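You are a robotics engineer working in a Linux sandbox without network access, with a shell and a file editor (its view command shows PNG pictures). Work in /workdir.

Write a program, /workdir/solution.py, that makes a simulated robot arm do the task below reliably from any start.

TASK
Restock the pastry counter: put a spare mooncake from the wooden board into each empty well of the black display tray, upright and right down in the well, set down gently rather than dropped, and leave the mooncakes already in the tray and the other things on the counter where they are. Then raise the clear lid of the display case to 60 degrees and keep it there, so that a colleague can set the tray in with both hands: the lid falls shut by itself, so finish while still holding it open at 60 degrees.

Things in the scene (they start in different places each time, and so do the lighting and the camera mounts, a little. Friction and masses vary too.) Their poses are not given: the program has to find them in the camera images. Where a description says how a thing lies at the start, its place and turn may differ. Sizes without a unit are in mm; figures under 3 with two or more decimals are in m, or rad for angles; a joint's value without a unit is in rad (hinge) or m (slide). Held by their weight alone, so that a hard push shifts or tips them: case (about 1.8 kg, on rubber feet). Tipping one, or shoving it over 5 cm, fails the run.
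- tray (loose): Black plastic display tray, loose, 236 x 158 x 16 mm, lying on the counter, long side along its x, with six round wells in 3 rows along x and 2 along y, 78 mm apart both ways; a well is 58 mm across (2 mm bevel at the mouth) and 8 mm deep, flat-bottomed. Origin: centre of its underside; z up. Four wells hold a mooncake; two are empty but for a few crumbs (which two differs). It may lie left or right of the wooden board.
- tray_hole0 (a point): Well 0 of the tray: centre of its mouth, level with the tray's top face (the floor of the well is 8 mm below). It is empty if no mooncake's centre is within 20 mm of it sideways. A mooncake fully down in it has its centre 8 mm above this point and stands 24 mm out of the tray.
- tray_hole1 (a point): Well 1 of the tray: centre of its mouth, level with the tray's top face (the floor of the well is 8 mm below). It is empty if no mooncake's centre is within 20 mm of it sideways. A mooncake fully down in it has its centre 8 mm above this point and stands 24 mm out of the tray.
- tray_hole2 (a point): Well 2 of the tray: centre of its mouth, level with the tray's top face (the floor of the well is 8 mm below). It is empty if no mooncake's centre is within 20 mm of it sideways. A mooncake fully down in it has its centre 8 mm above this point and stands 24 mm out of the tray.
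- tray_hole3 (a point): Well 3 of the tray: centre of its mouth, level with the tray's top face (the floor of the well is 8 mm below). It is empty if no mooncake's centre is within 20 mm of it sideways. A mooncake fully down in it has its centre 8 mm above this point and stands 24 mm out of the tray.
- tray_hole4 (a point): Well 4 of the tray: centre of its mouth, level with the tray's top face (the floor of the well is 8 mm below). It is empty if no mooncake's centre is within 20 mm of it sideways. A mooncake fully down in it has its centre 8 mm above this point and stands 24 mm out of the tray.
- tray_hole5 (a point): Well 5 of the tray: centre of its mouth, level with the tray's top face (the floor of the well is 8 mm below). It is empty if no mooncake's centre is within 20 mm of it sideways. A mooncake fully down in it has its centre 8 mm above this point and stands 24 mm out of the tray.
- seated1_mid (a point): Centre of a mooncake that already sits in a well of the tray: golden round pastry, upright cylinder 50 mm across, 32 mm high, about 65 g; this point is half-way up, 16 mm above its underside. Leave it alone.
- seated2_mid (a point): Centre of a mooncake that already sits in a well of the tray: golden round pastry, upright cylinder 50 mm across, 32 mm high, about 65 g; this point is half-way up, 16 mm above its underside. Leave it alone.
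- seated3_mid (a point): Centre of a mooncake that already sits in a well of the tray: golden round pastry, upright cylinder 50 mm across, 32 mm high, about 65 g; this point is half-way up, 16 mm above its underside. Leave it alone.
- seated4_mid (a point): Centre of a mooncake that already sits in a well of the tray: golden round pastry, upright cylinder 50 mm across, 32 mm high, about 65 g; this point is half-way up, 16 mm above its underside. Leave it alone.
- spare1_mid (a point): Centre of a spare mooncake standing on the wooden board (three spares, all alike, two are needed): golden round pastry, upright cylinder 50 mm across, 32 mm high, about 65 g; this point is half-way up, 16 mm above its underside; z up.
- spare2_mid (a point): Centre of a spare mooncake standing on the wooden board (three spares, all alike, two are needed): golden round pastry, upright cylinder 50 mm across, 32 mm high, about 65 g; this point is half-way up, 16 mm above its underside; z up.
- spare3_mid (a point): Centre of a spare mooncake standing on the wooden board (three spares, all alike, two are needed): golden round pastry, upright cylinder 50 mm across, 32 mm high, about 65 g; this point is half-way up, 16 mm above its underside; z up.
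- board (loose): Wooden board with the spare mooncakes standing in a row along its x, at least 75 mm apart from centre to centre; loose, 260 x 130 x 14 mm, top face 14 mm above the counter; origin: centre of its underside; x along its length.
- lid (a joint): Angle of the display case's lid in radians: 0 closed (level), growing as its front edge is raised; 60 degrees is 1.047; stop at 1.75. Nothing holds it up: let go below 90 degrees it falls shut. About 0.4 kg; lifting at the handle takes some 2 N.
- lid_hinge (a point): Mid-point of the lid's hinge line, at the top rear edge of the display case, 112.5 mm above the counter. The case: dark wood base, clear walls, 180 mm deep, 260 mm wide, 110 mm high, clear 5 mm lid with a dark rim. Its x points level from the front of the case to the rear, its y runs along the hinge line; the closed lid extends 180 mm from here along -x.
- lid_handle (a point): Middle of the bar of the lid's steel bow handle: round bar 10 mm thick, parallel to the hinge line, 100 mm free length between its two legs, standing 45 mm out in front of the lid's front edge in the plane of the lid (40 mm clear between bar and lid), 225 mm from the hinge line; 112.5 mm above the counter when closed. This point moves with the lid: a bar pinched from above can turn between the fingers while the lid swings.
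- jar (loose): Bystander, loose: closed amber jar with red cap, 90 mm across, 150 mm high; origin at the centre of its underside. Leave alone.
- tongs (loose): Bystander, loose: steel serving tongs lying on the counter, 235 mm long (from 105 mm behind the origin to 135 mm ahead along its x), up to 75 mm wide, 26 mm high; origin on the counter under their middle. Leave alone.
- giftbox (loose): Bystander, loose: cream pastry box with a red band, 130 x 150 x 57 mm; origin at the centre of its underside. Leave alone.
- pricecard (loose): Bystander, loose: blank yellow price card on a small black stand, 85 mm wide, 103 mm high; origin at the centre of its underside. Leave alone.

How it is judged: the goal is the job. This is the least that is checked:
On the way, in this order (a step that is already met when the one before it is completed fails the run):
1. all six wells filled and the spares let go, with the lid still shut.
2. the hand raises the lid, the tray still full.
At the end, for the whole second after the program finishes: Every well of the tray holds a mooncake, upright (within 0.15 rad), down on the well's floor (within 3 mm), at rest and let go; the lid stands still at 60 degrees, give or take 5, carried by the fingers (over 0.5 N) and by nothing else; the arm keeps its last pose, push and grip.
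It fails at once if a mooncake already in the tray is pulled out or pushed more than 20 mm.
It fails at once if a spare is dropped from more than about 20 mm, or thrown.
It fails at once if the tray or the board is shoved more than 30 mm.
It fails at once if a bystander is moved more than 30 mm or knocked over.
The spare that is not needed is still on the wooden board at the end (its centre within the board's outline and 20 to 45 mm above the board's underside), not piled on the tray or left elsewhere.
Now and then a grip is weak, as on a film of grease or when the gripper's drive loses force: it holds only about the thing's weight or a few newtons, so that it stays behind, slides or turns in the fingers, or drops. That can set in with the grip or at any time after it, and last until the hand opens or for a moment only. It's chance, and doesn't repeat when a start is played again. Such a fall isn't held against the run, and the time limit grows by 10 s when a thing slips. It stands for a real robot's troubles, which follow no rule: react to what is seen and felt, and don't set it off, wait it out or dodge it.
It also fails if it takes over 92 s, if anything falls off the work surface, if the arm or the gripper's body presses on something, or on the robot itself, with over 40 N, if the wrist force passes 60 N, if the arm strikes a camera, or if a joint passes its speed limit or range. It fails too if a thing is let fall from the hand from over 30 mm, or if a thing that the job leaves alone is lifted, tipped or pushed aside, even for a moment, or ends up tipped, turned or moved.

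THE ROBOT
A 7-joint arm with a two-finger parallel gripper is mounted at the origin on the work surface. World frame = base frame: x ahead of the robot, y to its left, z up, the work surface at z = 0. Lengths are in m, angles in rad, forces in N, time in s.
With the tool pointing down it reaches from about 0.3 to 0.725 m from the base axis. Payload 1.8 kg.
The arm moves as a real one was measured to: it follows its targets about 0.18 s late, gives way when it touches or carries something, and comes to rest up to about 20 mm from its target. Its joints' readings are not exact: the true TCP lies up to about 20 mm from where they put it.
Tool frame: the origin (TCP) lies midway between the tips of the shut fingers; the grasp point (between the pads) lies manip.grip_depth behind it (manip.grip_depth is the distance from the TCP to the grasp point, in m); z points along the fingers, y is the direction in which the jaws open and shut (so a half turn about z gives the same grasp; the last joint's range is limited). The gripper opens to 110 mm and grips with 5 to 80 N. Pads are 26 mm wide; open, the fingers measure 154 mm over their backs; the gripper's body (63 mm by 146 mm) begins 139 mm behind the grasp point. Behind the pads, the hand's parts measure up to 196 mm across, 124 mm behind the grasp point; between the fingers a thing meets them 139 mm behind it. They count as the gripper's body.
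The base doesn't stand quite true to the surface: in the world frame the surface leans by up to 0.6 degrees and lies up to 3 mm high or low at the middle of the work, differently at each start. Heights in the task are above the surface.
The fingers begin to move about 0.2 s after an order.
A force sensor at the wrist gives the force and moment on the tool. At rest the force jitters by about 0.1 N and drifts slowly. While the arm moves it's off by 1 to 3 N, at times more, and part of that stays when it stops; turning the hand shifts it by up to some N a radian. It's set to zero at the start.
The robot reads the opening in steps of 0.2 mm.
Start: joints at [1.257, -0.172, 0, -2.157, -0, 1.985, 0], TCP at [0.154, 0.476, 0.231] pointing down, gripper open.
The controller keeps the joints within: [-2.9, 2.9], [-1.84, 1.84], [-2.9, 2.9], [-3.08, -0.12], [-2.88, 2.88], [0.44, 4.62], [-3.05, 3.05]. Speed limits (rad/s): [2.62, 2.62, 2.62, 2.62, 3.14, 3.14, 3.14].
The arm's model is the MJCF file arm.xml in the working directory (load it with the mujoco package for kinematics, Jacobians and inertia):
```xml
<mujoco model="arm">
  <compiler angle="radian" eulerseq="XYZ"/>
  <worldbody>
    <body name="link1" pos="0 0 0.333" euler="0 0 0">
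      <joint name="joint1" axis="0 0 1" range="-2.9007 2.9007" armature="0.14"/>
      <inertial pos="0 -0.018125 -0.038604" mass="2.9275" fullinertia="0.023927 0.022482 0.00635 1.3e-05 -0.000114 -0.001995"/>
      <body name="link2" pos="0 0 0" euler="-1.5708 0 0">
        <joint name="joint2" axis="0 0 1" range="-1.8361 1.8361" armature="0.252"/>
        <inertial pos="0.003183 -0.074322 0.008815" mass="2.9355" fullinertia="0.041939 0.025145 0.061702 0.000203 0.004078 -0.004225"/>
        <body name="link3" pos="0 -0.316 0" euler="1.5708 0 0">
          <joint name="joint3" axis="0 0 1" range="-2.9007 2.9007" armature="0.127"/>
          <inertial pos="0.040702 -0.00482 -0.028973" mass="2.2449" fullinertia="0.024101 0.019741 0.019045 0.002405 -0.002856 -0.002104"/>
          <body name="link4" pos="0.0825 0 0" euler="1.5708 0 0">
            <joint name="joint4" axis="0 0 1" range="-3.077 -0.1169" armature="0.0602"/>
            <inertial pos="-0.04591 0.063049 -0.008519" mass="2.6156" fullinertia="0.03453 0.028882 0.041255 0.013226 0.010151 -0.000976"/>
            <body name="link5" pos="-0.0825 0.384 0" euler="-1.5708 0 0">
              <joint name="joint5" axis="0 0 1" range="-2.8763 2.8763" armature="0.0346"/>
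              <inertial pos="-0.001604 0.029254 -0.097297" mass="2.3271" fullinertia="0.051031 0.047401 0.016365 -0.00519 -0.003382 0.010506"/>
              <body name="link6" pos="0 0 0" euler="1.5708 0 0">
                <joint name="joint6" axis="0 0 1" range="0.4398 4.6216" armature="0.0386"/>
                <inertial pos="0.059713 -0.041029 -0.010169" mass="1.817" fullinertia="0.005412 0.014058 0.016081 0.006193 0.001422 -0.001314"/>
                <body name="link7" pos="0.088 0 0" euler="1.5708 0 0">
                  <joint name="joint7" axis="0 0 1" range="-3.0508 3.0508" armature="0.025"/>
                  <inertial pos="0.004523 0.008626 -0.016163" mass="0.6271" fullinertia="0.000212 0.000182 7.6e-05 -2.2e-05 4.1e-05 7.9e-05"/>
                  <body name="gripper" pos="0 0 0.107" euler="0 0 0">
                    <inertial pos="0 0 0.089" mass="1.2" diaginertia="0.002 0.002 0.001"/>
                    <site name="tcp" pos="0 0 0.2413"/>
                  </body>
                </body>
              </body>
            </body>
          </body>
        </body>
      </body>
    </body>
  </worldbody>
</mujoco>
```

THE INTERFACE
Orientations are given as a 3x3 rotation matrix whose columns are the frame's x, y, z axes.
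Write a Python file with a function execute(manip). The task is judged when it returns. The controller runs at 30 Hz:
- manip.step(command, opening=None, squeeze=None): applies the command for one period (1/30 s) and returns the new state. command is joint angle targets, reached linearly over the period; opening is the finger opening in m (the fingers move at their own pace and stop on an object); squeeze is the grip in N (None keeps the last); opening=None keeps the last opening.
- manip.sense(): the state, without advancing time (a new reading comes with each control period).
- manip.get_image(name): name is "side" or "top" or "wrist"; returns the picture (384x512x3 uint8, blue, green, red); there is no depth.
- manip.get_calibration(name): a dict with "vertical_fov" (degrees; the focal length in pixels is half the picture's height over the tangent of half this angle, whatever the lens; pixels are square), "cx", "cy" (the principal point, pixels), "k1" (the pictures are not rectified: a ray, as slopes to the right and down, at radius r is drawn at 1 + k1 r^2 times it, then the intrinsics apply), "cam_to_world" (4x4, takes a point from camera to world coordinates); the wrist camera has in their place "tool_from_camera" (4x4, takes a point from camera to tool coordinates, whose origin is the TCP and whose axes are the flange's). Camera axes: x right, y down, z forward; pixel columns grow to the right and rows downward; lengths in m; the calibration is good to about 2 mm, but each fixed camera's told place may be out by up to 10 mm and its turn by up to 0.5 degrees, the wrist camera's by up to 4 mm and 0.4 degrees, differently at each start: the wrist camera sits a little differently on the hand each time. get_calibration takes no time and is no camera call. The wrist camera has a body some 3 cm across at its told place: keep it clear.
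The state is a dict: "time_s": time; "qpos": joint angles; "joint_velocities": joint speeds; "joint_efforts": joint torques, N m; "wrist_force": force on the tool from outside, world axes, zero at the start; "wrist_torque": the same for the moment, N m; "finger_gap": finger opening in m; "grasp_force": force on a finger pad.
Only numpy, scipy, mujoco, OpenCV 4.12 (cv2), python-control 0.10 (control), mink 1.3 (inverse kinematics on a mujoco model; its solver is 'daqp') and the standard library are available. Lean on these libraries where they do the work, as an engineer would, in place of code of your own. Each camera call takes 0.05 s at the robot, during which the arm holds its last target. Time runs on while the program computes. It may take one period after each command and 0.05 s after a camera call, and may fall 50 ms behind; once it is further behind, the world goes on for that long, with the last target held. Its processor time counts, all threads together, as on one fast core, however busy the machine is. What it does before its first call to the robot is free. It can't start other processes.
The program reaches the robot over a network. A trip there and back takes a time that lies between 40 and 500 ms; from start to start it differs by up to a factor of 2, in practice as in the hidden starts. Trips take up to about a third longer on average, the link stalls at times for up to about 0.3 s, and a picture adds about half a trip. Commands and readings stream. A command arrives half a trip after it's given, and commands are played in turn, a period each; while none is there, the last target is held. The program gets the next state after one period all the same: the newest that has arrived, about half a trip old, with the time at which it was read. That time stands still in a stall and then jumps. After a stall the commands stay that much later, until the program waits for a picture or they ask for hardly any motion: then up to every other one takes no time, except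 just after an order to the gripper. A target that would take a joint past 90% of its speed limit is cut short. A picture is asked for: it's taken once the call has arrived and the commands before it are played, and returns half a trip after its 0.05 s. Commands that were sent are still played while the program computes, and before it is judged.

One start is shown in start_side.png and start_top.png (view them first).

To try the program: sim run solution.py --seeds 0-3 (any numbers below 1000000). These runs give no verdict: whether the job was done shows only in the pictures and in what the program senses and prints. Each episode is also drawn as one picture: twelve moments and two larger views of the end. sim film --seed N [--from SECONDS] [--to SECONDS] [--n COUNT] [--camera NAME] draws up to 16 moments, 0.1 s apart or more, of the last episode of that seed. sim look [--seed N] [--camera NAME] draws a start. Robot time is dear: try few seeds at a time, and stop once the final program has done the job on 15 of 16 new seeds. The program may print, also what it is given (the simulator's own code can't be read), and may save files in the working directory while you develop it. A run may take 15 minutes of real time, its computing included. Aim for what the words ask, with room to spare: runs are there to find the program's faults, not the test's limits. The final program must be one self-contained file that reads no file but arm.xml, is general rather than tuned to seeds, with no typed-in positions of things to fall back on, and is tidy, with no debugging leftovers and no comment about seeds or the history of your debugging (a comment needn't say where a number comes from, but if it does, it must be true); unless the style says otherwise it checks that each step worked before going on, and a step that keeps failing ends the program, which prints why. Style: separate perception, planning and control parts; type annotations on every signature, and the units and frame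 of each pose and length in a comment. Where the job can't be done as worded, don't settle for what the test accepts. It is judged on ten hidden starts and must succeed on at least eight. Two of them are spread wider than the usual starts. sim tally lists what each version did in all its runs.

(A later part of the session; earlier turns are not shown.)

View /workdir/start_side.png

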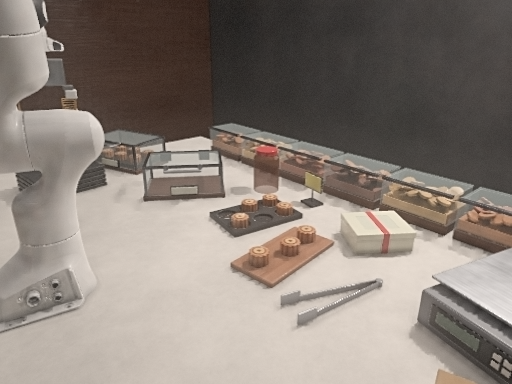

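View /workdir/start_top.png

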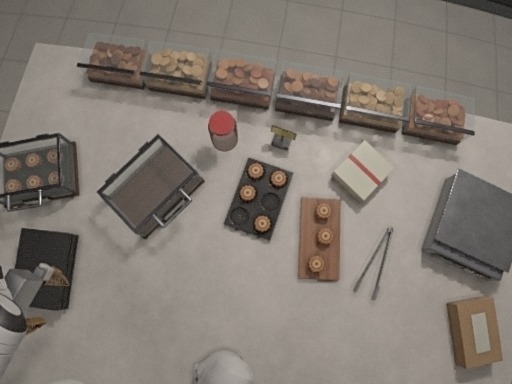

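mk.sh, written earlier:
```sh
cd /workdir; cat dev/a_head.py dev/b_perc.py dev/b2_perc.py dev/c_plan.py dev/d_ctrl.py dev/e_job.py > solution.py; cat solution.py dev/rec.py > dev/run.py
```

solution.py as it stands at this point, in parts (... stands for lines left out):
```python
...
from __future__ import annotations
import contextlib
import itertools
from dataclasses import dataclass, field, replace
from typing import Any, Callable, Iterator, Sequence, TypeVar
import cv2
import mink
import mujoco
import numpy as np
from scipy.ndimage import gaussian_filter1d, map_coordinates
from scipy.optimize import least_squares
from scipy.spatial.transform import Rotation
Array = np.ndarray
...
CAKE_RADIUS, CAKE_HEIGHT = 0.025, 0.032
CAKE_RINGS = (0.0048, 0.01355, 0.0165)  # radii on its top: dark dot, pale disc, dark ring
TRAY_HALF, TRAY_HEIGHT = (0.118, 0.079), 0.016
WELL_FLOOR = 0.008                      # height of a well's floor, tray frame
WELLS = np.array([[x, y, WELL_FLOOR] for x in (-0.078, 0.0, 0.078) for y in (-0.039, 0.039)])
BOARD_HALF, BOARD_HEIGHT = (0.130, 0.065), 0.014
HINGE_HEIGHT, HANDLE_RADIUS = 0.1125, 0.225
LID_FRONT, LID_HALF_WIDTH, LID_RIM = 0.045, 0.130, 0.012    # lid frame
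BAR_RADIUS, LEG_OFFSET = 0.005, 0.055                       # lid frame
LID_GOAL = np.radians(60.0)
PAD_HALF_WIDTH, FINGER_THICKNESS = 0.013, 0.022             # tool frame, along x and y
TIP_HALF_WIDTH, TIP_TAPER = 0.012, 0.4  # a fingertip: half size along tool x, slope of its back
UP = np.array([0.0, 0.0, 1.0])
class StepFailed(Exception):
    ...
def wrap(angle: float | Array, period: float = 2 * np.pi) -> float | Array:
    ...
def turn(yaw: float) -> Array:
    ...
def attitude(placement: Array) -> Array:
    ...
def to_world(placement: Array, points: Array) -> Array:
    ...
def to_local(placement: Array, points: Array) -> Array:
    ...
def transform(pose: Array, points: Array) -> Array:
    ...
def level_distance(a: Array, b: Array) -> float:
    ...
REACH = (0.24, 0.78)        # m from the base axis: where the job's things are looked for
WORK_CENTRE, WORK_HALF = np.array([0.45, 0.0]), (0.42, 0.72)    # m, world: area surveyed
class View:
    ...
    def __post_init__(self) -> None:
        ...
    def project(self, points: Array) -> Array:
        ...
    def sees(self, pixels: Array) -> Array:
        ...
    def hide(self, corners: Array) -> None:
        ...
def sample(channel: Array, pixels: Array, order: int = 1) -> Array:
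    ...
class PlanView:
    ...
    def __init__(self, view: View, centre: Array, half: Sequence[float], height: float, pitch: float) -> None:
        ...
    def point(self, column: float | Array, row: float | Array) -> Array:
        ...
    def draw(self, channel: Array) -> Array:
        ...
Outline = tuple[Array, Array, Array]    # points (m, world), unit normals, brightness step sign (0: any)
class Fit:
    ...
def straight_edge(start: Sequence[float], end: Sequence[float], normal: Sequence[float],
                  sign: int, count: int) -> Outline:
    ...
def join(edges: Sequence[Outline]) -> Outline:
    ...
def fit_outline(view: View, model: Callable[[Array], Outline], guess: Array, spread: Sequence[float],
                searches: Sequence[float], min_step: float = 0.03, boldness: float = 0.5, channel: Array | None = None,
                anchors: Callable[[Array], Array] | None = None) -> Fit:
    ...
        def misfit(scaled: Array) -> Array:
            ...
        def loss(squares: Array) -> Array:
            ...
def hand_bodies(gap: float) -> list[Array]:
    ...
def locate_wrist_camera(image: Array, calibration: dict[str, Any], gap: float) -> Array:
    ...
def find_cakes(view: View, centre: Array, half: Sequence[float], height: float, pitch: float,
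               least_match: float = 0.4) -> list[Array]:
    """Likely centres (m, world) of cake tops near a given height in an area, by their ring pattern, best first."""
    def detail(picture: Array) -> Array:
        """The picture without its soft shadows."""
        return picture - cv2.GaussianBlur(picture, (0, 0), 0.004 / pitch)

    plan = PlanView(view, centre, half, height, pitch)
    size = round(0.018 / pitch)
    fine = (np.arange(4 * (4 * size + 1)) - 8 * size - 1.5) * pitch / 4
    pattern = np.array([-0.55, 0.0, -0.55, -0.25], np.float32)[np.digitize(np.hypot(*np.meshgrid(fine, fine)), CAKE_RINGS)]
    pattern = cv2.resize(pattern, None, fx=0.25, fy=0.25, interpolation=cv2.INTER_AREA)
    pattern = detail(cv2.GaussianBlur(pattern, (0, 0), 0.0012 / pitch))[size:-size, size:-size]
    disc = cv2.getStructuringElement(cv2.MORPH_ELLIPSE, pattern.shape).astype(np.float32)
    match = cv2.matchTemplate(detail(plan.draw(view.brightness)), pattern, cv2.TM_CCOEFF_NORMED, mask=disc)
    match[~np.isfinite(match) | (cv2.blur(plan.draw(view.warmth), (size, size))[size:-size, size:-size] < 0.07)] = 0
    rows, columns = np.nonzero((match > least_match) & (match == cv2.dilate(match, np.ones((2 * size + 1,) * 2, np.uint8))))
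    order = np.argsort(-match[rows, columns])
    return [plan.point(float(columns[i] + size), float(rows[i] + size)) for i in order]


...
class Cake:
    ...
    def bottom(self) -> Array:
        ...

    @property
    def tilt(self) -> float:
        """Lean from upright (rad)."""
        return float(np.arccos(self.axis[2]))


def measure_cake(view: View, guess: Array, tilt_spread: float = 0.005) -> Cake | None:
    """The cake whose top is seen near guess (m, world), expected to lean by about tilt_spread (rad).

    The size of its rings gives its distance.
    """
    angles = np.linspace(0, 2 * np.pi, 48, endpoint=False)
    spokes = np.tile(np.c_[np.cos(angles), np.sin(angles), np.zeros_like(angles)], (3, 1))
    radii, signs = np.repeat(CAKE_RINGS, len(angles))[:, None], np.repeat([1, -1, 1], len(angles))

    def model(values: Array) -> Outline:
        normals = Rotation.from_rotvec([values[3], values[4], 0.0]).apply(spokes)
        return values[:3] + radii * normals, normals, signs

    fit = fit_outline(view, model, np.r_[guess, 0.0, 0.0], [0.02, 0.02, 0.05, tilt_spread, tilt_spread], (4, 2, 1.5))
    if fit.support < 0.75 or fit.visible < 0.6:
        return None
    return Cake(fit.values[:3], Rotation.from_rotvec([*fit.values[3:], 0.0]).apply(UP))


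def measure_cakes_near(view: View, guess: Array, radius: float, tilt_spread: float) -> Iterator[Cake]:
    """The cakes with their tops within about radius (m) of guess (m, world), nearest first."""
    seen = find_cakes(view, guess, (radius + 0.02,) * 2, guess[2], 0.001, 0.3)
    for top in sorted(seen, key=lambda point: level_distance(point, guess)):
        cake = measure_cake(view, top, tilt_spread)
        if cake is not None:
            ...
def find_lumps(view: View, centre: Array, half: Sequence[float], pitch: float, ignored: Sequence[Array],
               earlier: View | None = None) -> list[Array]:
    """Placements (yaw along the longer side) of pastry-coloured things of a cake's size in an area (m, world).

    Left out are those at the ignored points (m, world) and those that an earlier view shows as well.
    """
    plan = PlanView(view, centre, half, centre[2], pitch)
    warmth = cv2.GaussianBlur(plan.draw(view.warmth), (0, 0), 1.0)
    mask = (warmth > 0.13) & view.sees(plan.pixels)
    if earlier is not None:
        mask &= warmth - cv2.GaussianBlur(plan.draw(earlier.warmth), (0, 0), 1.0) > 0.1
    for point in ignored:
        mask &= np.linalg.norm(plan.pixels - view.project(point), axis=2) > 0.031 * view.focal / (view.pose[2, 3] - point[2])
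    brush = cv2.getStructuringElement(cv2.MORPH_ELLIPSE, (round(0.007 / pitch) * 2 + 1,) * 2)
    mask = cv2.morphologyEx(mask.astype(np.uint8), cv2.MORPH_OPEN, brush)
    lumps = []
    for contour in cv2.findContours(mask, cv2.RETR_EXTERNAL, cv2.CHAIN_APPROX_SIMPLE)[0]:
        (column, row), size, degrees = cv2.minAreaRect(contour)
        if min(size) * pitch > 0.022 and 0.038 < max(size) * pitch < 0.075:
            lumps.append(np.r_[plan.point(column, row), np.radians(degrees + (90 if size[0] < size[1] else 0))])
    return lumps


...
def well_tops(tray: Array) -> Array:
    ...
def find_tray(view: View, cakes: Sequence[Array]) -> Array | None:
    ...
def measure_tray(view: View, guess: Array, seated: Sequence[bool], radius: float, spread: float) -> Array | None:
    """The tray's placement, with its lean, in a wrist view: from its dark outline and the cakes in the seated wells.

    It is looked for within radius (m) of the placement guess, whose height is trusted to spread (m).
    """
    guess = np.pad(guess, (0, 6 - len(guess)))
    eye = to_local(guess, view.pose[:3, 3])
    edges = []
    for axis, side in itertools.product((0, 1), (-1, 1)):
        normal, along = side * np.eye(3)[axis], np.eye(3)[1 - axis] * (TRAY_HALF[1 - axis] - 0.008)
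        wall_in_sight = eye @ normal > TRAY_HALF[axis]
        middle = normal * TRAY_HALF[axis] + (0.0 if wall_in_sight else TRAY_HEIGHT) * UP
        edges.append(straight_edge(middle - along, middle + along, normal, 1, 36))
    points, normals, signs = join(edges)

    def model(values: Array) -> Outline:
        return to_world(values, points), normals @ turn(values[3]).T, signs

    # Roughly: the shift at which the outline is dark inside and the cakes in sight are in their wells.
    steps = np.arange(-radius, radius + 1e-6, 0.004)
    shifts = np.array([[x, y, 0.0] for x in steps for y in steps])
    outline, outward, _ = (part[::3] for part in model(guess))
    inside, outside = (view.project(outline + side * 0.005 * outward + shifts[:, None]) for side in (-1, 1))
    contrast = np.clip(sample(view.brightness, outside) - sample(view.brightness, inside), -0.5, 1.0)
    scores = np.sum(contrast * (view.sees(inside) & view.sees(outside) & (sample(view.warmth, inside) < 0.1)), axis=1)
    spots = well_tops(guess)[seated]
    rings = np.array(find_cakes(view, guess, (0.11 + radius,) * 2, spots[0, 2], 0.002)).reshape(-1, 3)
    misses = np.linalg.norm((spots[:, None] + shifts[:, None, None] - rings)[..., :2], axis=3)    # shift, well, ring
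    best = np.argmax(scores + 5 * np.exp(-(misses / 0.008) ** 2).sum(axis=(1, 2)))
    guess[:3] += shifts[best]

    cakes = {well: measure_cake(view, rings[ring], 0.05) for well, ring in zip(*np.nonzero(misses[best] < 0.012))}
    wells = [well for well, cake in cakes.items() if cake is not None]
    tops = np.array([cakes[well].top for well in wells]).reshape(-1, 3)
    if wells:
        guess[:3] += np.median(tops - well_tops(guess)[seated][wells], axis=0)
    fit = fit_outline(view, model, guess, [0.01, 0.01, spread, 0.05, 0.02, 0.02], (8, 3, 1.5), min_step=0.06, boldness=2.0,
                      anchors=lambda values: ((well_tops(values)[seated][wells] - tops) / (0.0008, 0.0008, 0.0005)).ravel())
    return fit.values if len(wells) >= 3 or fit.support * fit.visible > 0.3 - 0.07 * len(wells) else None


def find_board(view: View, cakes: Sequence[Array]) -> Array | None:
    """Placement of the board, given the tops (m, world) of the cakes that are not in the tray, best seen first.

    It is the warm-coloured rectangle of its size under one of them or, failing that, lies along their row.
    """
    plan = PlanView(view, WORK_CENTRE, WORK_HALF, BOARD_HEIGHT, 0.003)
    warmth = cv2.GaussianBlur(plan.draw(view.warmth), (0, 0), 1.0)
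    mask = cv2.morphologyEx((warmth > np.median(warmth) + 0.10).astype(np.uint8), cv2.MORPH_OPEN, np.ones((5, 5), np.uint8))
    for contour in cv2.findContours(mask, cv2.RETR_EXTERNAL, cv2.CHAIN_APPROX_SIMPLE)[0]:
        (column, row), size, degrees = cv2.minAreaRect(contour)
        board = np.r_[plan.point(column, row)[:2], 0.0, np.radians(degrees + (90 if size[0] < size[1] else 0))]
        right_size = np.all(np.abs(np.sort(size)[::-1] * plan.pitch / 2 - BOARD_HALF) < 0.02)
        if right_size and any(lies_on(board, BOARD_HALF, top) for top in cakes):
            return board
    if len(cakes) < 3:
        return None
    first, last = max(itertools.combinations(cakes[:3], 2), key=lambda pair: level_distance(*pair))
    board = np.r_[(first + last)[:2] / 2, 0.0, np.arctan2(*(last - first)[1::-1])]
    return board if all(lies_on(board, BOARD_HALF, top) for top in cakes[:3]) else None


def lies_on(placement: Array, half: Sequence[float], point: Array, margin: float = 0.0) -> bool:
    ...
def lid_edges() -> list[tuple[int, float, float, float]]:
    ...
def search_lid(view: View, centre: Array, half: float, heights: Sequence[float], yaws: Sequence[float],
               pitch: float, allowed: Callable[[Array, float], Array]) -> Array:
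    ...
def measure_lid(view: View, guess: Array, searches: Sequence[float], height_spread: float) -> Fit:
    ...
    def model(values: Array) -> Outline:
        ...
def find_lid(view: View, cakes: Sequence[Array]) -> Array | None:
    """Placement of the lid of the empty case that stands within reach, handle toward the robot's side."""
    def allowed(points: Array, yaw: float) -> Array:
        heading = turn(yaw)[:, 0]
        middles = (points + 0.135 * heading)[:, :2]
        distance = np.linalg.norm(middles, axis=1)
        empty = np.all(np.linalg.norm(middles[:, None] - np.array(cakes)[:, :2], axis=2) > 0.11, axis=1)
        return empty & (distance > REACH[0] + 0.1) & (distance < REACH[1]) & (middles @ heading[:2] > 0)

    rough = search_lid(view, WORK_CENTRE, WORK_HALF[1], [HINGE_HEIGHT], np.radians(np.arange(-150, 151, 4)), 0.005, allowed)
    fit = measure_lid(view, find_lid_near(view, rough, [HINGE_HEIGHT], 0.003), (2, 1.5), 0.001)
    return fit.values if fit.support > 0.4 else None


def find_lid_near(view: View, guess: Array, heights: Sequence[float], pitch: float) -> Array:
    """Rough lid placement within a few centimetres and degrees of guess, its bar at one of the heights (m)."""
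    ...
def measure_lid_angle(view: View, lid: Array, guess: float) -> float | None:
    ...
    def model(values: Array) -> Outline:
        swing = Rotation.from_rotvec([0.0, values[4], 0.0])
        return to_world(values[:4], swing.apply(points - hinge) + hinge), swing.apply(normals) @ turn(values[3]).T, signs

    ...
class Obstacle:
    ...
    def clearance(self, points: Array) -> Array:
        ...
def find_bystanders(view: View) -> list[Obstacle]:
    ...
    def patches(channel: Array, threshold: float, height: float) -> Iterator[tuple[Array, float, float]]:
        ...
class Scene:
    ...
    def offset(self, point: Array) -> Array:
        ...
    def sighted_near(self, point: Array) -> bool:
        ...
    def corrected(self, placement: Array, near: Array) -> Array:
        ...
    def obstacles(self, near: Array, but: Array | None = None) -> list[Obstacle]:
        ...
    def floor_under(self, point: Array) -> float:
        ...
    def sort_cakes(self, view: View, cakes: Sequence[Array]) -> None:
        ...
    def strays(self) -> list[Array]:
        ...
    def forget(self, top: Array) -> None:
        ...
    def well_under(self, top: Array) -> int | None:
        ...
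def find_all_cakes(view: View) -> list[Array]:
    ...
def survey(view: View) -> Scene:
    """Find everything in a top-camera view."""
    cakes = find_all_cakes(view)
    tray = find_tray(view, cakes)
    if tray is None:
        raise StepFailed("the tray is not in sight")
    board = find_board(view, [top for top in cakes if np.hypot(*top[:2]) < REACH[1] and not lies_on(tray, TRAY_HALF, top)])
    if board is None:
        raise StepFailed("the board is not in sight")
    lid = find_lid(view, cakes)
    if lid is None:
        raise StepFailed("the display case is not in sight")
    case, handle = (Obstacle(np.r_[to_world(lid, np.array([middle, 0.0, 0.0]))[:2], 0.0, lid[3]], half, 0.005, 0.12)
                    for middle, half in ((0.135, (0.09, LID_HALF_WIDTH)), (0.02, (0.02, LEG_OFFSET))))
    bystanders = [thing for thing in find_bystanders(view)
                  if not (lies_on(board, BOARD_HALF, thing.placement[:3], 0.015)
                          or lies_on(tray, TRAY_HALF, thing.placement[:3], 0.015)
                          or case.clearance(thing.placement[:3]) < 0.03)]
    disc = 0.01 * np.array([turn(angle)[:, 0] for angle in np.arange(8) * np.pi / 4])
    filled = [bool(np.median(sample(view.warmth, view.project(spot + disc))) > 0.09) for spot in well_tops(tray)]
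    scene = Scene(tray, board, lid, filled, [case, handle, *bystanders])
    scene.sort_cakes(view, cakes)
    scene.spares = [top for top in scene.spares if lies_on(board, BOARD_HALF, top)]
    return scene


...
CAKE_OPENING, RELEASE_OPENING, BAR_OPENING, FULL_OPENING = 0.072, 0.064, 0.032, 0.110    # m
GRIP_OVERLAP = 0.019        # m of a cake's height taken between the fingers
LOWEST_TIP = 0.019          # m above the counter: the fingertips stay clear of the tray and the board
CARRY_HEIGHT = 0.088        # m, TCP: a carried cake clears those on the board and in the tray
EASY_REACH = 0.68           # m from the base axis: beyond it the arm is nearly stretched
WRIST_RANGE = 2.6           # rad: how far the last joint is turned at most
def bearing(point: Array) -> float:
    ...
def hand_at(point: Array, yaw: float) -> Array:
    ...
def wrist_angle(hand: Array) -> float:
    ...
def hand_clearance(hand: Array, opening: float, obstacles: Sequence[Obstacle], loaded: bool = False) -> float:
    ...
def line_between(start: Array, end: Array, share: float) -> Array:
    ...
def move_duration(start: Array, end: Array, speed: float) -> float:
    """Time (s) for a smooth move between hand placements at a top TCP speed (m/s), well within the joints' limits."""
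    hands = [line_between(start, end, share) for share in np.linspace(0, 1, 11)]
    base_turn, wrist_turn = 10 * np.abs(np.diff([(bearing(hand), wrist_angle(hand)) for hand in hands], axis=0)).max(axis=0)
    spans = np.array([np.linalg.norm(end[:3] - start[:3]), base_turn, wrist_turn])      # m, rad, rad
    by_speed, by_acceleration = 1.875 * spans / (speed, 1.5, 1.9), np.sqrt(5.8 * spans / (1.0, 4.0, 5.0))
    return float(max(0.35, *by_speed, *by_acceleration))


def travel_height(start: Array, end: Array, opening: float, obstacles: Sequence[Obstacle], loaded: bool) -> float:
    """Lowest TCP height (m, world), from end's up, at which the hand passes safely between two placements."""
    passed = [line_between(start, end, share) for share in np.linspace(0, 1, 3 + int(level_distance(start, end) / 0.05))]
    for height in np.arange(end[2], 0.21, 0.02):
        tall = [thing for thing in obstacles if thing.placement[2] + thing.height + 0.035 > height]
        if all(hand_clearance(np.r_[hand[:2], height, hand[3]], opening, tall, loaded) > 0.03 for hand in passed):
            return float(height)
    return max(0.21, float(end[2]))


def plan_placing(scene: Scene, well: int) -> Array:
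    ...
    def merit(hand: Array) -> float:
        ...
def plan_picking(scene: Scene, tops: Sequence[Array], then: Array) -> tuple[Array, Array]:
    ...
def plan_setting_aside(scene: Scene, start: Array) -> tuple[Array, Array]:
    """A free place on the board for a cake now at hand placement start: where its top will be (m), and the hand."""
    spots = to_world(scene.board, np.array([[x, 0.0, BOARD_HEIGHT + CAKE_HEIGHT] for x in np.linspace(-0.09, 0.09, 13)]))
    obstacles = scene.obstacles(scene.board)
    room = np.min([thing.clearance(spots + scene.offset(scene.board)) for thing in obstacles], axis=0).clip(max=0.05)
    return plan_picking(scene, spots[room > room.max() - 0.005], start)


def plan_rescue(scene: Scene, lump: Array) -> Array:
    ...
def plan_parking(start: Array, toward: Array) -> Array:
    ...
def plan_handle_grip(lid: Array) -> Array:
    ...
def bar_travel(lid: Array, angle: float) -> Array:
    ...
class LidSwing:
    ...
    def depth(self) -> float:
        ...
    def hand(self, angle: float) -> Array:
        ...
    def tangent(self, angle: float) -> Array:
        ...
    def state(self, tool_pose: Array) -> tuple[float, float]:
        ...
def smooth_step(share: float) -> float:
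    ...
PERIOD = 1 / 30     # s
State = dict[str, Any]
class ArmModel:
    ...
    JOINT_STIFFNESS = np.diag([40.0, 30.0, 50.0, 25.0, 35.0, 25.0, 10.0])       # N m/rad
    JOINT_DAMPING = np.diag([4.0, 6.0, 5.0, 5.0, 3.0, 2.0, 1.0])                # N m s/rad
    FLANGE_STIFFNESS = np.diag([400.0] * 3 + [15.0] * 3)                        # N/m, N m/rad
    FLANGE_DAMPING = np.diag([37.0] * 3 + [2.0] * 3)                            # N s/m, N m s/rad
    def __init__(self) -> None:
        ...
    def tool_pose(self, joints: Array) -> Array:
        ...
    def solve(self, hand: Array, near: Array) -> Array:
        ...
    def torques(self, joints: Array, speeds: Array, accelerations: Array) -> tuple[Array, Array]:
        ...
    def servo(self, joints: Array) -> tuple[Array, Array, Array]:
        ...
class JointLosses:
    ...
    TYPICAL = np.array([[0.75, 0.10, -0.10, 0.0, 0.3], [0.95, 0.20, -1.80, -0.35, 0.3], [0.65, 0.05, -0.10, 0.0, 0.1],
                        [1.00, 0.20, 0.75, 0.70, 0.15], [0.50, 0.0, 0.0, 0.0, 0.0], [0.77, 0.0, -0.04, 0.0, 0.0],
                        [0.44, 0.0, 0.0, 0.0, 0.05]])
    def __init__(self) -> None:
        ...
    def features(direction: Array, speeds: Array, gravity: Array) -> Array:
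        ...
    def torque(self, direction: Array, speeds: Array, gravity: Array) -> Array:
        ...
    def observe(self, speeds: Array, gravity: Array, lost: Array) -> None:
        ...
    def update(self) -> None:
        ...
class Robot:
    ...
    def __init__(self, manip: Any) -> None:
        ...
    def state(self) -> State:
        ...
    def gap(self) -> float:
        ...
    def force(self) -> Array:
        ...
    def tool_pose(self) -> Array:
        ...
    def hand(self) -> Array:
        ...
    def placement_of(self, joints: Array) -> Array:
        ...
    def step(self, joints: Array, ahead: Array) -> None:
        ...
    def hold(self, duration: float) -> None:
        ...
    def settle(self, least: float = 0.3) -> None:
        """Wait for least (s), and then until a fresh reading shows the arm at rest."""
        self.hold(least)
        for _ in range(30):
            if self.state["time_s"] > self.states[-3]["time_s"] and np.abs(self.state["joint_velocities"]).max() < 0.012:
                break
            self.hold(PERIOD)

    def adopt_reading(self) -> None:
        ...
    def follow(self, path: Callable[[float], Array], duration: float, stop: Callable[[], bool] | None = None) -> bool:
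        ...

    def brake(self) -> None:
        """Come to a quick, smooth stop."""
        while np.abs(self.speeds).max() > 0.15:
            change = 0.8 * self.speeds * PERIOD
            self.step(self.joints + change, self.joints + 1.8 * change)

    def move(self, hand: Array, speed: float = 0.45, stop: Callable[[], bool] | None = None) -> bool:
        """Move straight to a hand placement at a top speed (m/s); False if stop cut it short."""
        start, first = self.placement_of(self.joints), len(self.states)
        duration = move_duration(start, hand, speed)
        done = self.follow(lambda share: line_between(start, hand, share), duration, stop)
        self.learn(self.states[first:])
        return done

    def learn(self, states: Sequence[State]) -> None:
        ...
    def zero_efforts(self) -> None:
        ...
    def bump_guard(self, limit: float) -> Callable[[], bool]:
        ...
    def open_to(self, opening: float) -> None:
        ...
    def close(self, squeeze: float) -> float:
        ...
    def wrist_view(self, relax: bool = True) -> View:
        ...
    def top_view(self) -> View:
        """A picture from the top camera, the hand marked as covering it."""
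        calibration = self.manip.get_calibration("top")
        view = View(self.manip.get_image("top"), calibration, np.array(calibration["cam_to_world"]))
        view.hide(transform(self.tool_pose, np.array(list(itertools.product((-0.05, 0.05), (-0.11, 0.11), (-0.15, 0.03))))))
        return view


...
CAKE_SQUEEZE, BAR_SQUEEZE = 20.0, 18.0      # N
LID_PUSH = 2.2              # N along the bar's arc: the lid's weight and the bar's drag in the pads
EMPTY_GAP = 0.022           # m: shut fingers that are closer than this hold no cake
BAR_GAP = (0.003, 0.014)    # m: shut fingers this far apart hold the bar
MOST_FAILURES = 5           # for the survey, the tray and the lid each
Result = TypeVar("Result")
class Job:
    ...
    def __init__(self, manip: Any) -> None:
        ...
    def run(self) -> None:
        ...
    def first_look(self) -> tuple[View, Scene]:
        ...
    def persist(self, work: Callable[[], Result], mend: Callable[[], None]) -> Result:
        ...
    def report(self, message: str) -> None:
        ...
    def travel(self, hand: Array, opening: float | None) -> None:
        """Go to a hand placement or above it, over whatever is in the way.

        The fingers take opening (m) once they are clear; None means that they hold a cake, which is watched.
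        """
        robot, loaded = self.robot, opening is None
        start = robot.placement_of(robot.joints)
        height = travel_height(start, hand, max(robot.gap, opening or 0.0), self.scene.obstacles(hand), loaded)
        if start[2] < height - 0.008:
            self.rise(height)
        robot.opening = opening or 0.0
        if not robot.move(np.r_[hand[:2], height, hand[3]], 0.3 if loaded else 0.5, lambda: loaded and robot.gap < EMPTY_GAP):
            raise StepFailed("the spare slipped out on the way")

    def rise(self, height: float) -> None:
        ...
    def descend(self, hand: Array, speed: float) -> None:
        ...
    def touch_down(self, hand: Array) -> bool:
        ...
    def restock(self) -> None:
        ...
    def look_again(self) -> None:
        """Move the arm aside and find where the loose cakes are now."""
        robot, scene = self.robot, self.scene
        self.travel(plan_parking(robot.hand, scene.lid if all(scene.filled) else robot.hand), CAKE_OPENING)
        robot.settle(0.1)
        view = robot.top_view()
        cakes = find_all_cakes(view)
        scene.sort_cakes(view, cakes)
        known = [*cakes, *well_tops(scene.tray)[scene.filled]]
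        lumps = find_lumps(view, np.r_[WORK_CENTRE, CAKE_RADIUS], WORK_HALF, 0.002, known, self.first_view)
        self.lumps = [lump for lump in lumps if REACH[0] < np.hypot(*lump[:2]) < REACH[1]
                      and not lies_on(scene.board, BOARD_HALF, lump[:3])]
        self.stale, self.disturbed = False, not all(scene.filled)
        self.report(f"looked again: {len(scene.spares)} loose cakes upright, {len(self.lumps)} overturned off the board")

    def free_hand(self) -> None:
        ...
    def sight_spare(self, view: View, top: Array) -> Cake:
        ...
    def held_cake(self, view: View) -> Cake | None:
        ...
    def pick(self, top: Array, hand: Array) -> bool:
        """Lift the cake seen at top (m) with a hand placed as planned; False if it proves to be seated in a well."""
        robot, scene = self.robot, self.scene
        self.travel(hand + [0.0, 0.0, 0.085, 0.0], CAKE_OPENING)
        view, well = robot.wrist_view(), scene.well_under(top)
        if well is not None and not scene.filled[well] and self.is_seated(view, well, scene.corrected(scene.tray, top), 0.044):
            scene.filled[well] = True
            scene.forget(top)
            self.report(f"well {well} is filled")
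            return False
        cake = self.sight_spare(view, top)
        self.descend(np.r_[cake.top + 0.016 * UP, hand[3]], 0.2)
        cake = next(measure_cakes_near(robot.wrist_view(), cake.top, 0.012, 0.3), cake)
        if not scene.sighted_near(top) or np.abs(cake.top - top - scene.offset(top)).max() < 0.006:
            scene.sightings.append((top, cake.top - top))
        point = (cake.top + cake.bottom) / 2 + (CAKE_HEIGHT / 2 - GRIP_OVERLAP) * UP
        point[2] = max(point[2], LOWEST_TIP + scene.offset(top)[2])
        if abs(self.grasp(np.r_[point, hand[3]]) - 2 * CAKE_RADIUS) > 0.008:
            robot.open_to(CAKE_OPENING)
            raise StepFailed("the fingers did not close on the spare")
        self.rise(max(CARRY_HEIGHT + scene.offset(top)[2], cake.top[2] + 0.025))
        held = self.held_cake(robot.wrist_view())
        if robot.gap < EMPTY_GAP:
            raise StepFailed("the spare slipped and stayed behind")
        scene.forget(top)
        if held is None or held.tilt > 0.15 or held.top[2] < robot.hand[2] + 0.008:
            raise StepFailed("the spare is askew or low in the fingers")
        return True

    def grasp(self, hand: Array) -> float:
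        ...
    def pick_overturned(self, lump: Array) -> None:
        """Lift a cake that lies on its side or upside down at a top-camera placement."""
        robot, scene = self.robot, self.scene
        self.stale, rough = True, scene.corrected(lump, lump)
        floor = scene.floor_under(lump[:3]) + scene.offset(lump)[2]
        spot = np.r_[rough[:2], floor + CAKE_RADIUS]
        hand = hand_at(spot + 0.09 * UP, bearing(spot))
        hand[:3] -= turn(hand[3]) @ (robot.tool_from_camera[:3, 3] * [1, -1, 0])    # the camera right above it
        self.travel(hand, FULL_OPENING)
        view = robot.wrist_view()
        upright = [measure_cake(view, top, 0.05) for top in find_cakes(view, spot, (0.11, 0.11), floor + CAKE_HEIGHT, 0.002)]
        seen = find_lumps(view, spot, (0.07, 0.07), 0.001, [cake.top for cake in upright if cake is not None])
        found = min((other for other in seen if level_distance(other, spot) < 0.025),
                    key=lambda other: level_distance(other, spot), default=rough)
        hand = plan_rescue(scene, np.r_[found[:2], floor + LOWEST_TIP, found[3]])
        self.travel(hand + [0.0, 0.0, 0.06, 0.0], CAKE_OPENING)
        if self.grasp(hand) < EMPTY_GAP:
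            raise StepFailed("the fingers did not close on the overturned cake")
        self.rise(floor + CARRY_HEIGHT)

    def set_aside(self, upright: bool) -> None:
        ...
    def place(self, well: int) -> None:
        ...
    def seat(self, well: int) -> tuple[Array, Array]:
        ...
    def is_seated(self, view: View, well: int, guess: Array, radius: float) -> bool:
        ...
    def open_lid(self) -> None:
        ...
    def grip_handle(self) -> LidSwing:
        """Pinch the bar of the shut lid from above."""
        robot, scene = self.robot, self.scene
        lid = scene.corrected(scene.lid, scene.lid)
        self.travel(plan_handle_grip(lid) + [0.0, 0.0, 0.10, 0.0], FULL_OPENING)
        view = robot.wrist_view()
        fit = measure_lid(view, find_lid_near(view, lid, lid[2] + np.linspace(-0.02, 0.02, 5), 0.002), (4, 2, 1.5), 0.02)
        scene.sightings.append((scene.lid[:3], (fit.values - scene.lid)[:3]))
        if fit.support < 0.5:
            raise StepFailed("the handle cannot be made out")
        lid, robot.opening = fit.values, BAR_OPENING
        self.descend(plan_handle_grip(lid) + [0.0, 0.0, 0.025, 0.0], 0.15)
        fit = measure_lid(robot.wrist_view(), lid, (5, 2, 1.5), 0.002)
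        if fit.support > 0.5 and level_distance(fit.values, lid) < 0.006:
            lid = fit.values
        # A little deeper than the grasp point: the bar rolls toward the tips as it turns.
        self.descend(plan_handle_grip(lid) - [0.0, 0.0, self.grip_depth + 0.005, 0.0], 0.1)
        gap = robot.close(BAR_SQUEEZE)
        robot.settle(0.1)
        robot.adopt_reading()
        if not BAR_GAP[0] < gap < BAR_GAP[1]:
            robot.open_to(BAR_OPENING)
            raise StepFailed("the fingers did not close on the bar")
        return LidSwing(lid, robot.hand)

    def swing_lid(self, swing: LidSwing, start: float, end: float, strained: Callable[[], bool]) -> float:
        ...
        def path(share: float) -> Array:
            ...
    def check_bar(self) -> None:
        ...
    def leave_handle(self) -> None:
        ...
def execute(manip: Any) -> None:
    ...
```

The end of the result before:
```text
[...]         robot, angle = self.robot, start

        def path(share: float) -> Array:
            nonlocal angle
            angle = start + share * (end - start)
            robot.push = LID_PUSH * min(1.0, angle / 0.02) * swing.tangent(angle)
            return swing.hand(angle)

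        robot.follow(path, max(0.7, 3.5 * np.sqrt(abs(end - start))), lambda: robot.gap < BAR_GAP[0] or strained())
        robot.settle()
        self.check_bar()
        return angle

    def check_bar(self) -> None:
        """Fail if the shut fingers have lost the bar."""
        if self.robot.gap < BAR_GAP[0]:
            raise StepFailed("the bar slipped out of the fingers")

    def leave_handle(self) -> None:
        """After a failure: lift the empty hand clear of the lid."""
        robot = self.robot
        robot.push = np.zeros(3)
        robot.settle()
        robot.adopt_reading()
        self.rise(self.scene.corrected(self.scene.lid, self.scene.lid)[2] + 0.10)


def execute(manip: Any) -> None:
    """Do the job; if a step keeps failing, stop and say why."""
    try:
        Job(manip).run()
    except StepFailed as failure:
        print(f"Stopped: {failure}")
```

```bash
cd /workdir; python - <<'E'
s=open('solution.py').read()
R=[("""    pattern = np.array([-0.55, 0.0, -0.55, -0.25], np.float32)[np.digitize(np.hypot(*np.meshgrid(fine, fine)), CAKE_RINGS)]
""","""    shades = np.array([-0.55, 0.0, -0.55, -0.25], np.float32)   # log brightness, from the centre outward
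    pattern = shades[np.digitize(np.hypot(*np.meshgrid(fine, fine)), CAKE_RINGS)]
"""),
("""    rows, columns = np.nonzero((match > least_match) & (match == cv2.dilate(match, np.ones((2 * size + 1,) * 2, np.uint8))))
""","""    rows, columns = np.nonzero((match > least_match) & (match == cv2.dilate(match, np.ones(disc.shape, np.uint8))))
"""),
("""        mask &= np.linalg.norm(plan.pixels - view.project(point), axis=2) > 0.031 * view.focal / (view.pose[2, 3] - point[2])
""","""        radius = 0.031 * view.focal / (view.pose[2, 3] - point[2])      # pixels
        mask &= np.linalg.norm(plan.pixels - view.project(point), axis=2) > radius
"""),
("""    fit = fit_outline(view, model, guess, [0.01, 0.01, spread, 0.05, 0.02, 0.02], (8, 3, 1.5), min_step=0.06, boldness=2.0,
                      anchors=lambda values: ((well_tops(values)[seated][wells] - tops) / (0.0008, 0.0008, 0.0005)).ravel())
""","""
    def cake_misfit(values: Array) -> Array:
        return ((well_tops(values)[seated][wells] - tops) / (0.0008, 0.0008, 0.0005)).ravel()

    fit = fit_outline(view, model, guess, [0.01, 0.01, spread, 0.05, 0.02, 0.02], (8, 3, 1.5),
                      min_step=0.06, boldness=2.0, anchors=cake_misfit)
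"""),
("""    mask = cv2.morphologyEx((warmth > np.median(warmth) + 0.10).astype(np.uint8), cv2.MORPH_OPEN, np.ones((5, 5), np.uint8))
""","""    mask = (warmth > np.median(warmth) + 0.10).astype(np.uint8)
    mask = cv2.morphologyEx(mask, cv2.MORPH_OPEN, np.ones((5, 5), np.uint8))
"""),
("""    rough = search_lid(view, WORK_CENTRE, WORK_HALF[1], [HINGE_HEIGHT], np.radians(np.arange(-150, 151, 4)), 0.005, allowed)
""","""    yaws = np.radians(np.arange(-150, 151, 4))
    rough = search_lid(view, WORK_CENTRE, WORK_HALF[1], [HINGE_HEIGHT], yaws, 0.005, allowed)
"""),
("""        return to_world(values[:4], swing.apply(points - hinge) + hinge), swing.apply(normals) @ turn(values[3]).T, signs
""","""        raised = swing.apply(points - hinge) + hinge
        return to_world(values[:4], raised), swing.apply(normals) @ turn(values[3]).T, signs
"""),
("""    board = find_board(view, [top for top in cakes if np.hypot(*top[:2]) < REACH[1] and not lies_on(tray, TRAY_HALF, top)])
""","""    loose = [top for top in cakes if np.hypot(*top[:2]) < REACH[1] and not lies_on(tray, TRAY_HALF, top)]
    board = find_board(view, loose)
"""),
("""    base_turn, wrist_turn = 10 * np.abs(np.diff([(bearing(hand), wrist_angle(hand)) for hand in hands], axis=0)).max(axis=0)
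""","""    angles = [(bearing(hand), wrist_angle(hand)) for hand in hands]
    base_turn, wrist_turn = 10 * np.abs(np.diff(angles, axis=0)).max(axis=0)
"""),
("""    passed = [line_between(start, end, share) for share in np.linspace(0, 1, 3 + int(level_distance(start, end) / 0.05))]
""","""    shares = np.linspace(0, 1, 3 + int(level_distance(start, end) / 0.05))
    passed = [line_between(start, end, share) for share in shares]
"""),
("""    spots = to_world(scene.board, np.array([[x, 0.0, BOARD_HEIGHT + CAKE_HEIGHT] for x in np.linspace(-0.09, 0.09, 13)]))
""","""    height = BOARD_HEIGHT + CAKE_HEIGHT
    spots = to_world(scene.board, np.linspace((-0.09, 0.0, height), (0.09, 0.0, height), 13))
"""),
("""            if self.state["time_s"] > self.states[-3]["time_s"] and np.abs(self.state["joint_velocities"]).max() < 0.012:
""","""            fresh = self.state["time_s"] > self.states[-3]["time_s"]
            if fresh and np.abs(self.state["joint_velocities"]).max() < 0.012:
"""),
("""        view.hide(transform(self.tool_pose, np.array(list(itertools.product((-0.05, 0.05), (-0.11, 0.11), (-0.15, 0.03))))))
""","""        box = np.array(list(itertools.product((-0.05, 0.05), (-0.11, 0.11), (-0.15, 0.03))))    # m, tool frame
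        view.hide(transform(self.tool_pose, box))
"""),
("""        if not robot.move(np.r_[hand[:2], height, hand[3]], 0.3 if loaded else 0.5, lambda: loaded and robot.gap < EMPTY_GAP):
""","""        speed = 0.3 if loaded else 0.5      # m/s
        if not robot.move(np.r_[hand[:2], height, hand[3]], speed, lambda: loaded and robot.gap < EMPTY_GAP):
"""),
("loose cakes upright, {len(self.lumps)} overturned off","cakes upright, {len(self.lumps)} overturned off"),
("""        view, well = robot.wrist_view(), scene.well_under(top)
        if well is not None and not scene.filled[well] and self.is_seated(view, well, scene.corrected(scene.tray, top), 0.044):
""","""        view, well, tray = robot.wrist_view(), scene.well_under(top), scene.corrected(scene.tray, top)
        if well is not None and not scene.filled[well] and self.is_seated(view, well, tray, 0.044):
"""),
("""        upright = [measure_cake(view, top, 0.05) for top in find_cakes(view, spot, (0.11, 0.11), floor + CAKE_HEIGHT, 0.002)]
""","""        rings = find_cakes(view, spot, (0.11, 0.11), floor + CAKE_HEIGHT, 0.002)
        upright = [measure_cake(view, top, 0.05) for top in rings]
"""),
("""        fit = measure_lid(view, find_lid_near(view, lid, lid[2] + np.linspace(-0.02, 0.02, 5), 0.002), (4, 2, 1.5), 0.02)
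""","""        rough = find_lid_near(view, lid, lid[2] + np.linspace(-0.02, 0.02, 5), 0.002)
        fit = measure_lid(view, rough, (4, 2, 1.5), 0.02)
"""),
("tilt_spread: float = 0.005","tilt_spread: float"),
("speed: float = 0.45, stop","speed: float, stop"),
]
for a,b in R:
    assert s.count(a)==1,a
    s=s.replace(a,b)
open('solution.py','w').write(s)
E
echo 'cd /workdir; cat solution.py dev/rec.py > dev/run.py' > dev/mk.sh; sh dev/mk.sh; awk 'length>120{print FNR}' solution.py
cat > dev/ends.py <<'E'
import sys,cv2,glob,numpy as np,os
ims=[]
for s in sys.argv[1:]:
    f=max(glob.glob('pics/film_*_%s.png'%s),key=os.path.getmtime); im=cv2.imread(f)
    e=np.hstack([im[450:675,900:1200],cv2.resize(im[675:,:600],(300,225),interpolation=cv2.INTER_AREA)]); e=np.vstack([e,im[770:1060,600:]]); cv2.putText(e,s,(520,505),0,1,(0,255,255),2); ims.append(e)
W=3 if len(ims)>4 else 2
ims+=[ims[0]*0]*(-len(ims)%W)
cv2.imwrite('m.png',np.vstack([np.hstack(ims[i:i+W]) for i in range(0,len(ims),W)]))
E
sim run solution.py --seeds 100-105 | grep -v -e drawn -e printed; python dev/ends.py 100 101 102 103 104 105
```

View /workdir/m.png

```text
seed 100: ran (49.56 s, 1.52 s of it while the program computed)
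  peaks (forces smoothed over 0.04 s; joint_speed as a share of its limit): {'wrist_N': 5.21, 'joint_speed': 0.61}
     18.9 s  well 0 is filled
     34.8 s  well 4 is filled
     34.8 s  the tray is full
     48.1 s  holding the lid at 60.3 degrees
seed 101: ran (45.52 s, 1.07 s of it while the program computed)
  peaks (forces smoothed over 0.04 s; joint_speed as a share of its limit): {'wrist_N': 7.51, 'joint_speed': 0.6}
     15.3 s  well 0 is filled
     33.1 s  well 5 is filled
     33.1 s  the tray is full
     44.1 s  holding the lid at 59.8 degrees
seed 102: ran (46.33 s, 1.66 s of it while the program computed)
  peaks (forces smoothed over 0.04 s; joint_speed as a share of its limit): {'wrist_N': 5.35, 'joint_speed': 0.53}
     16.2 s  well 0 is filled
     31.5 s  well 1 is filled
     31.5 s  the tray is full
     44.9 s  holding the lid at 59.4 degrees
seed 103: ran (47.48 s, 1.14 s of it while the program computed)
  peaks (forces smoothed over 0.04 s; joint_speed as a share of its limit): {'wrist_N': 6.17, 'joint_speed': 0.6}
     17.3 s  well 1 is filled
     33.5 s  well 4 is filled
     33.5 s  the tray is full
     46.1 s  holding the lid at 59.6 degrees
seed 104: ran (43.68 s, 1.02 s of it while the program computed)
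  peaks (forces smoothed over 0.04 s; joint_speed as a share of its limit): {'wrist_N': 5.74, 'joint_speed': 0.6}
     15.9 s  well 0 is filled
     31.1 s  well 3 is filled
     31.1 s  the tray is full
     42.3 s  holding the lid at 59.1 degrees
seed 105: ran (43.72 s, 0.81 s of it while the program computed)
  peaks (forces smoothed over 0.04 s; joint_speed as a share of its limit): {'wrist_N': 6.35, 'joint_speed': 0.61}
     15.2 s  well 1 is filled
     30.1 s  well 2 is filled
     30.1 s  the tray is full
     42.3 s  holding the lid at 60.2 degrees
6 run
```

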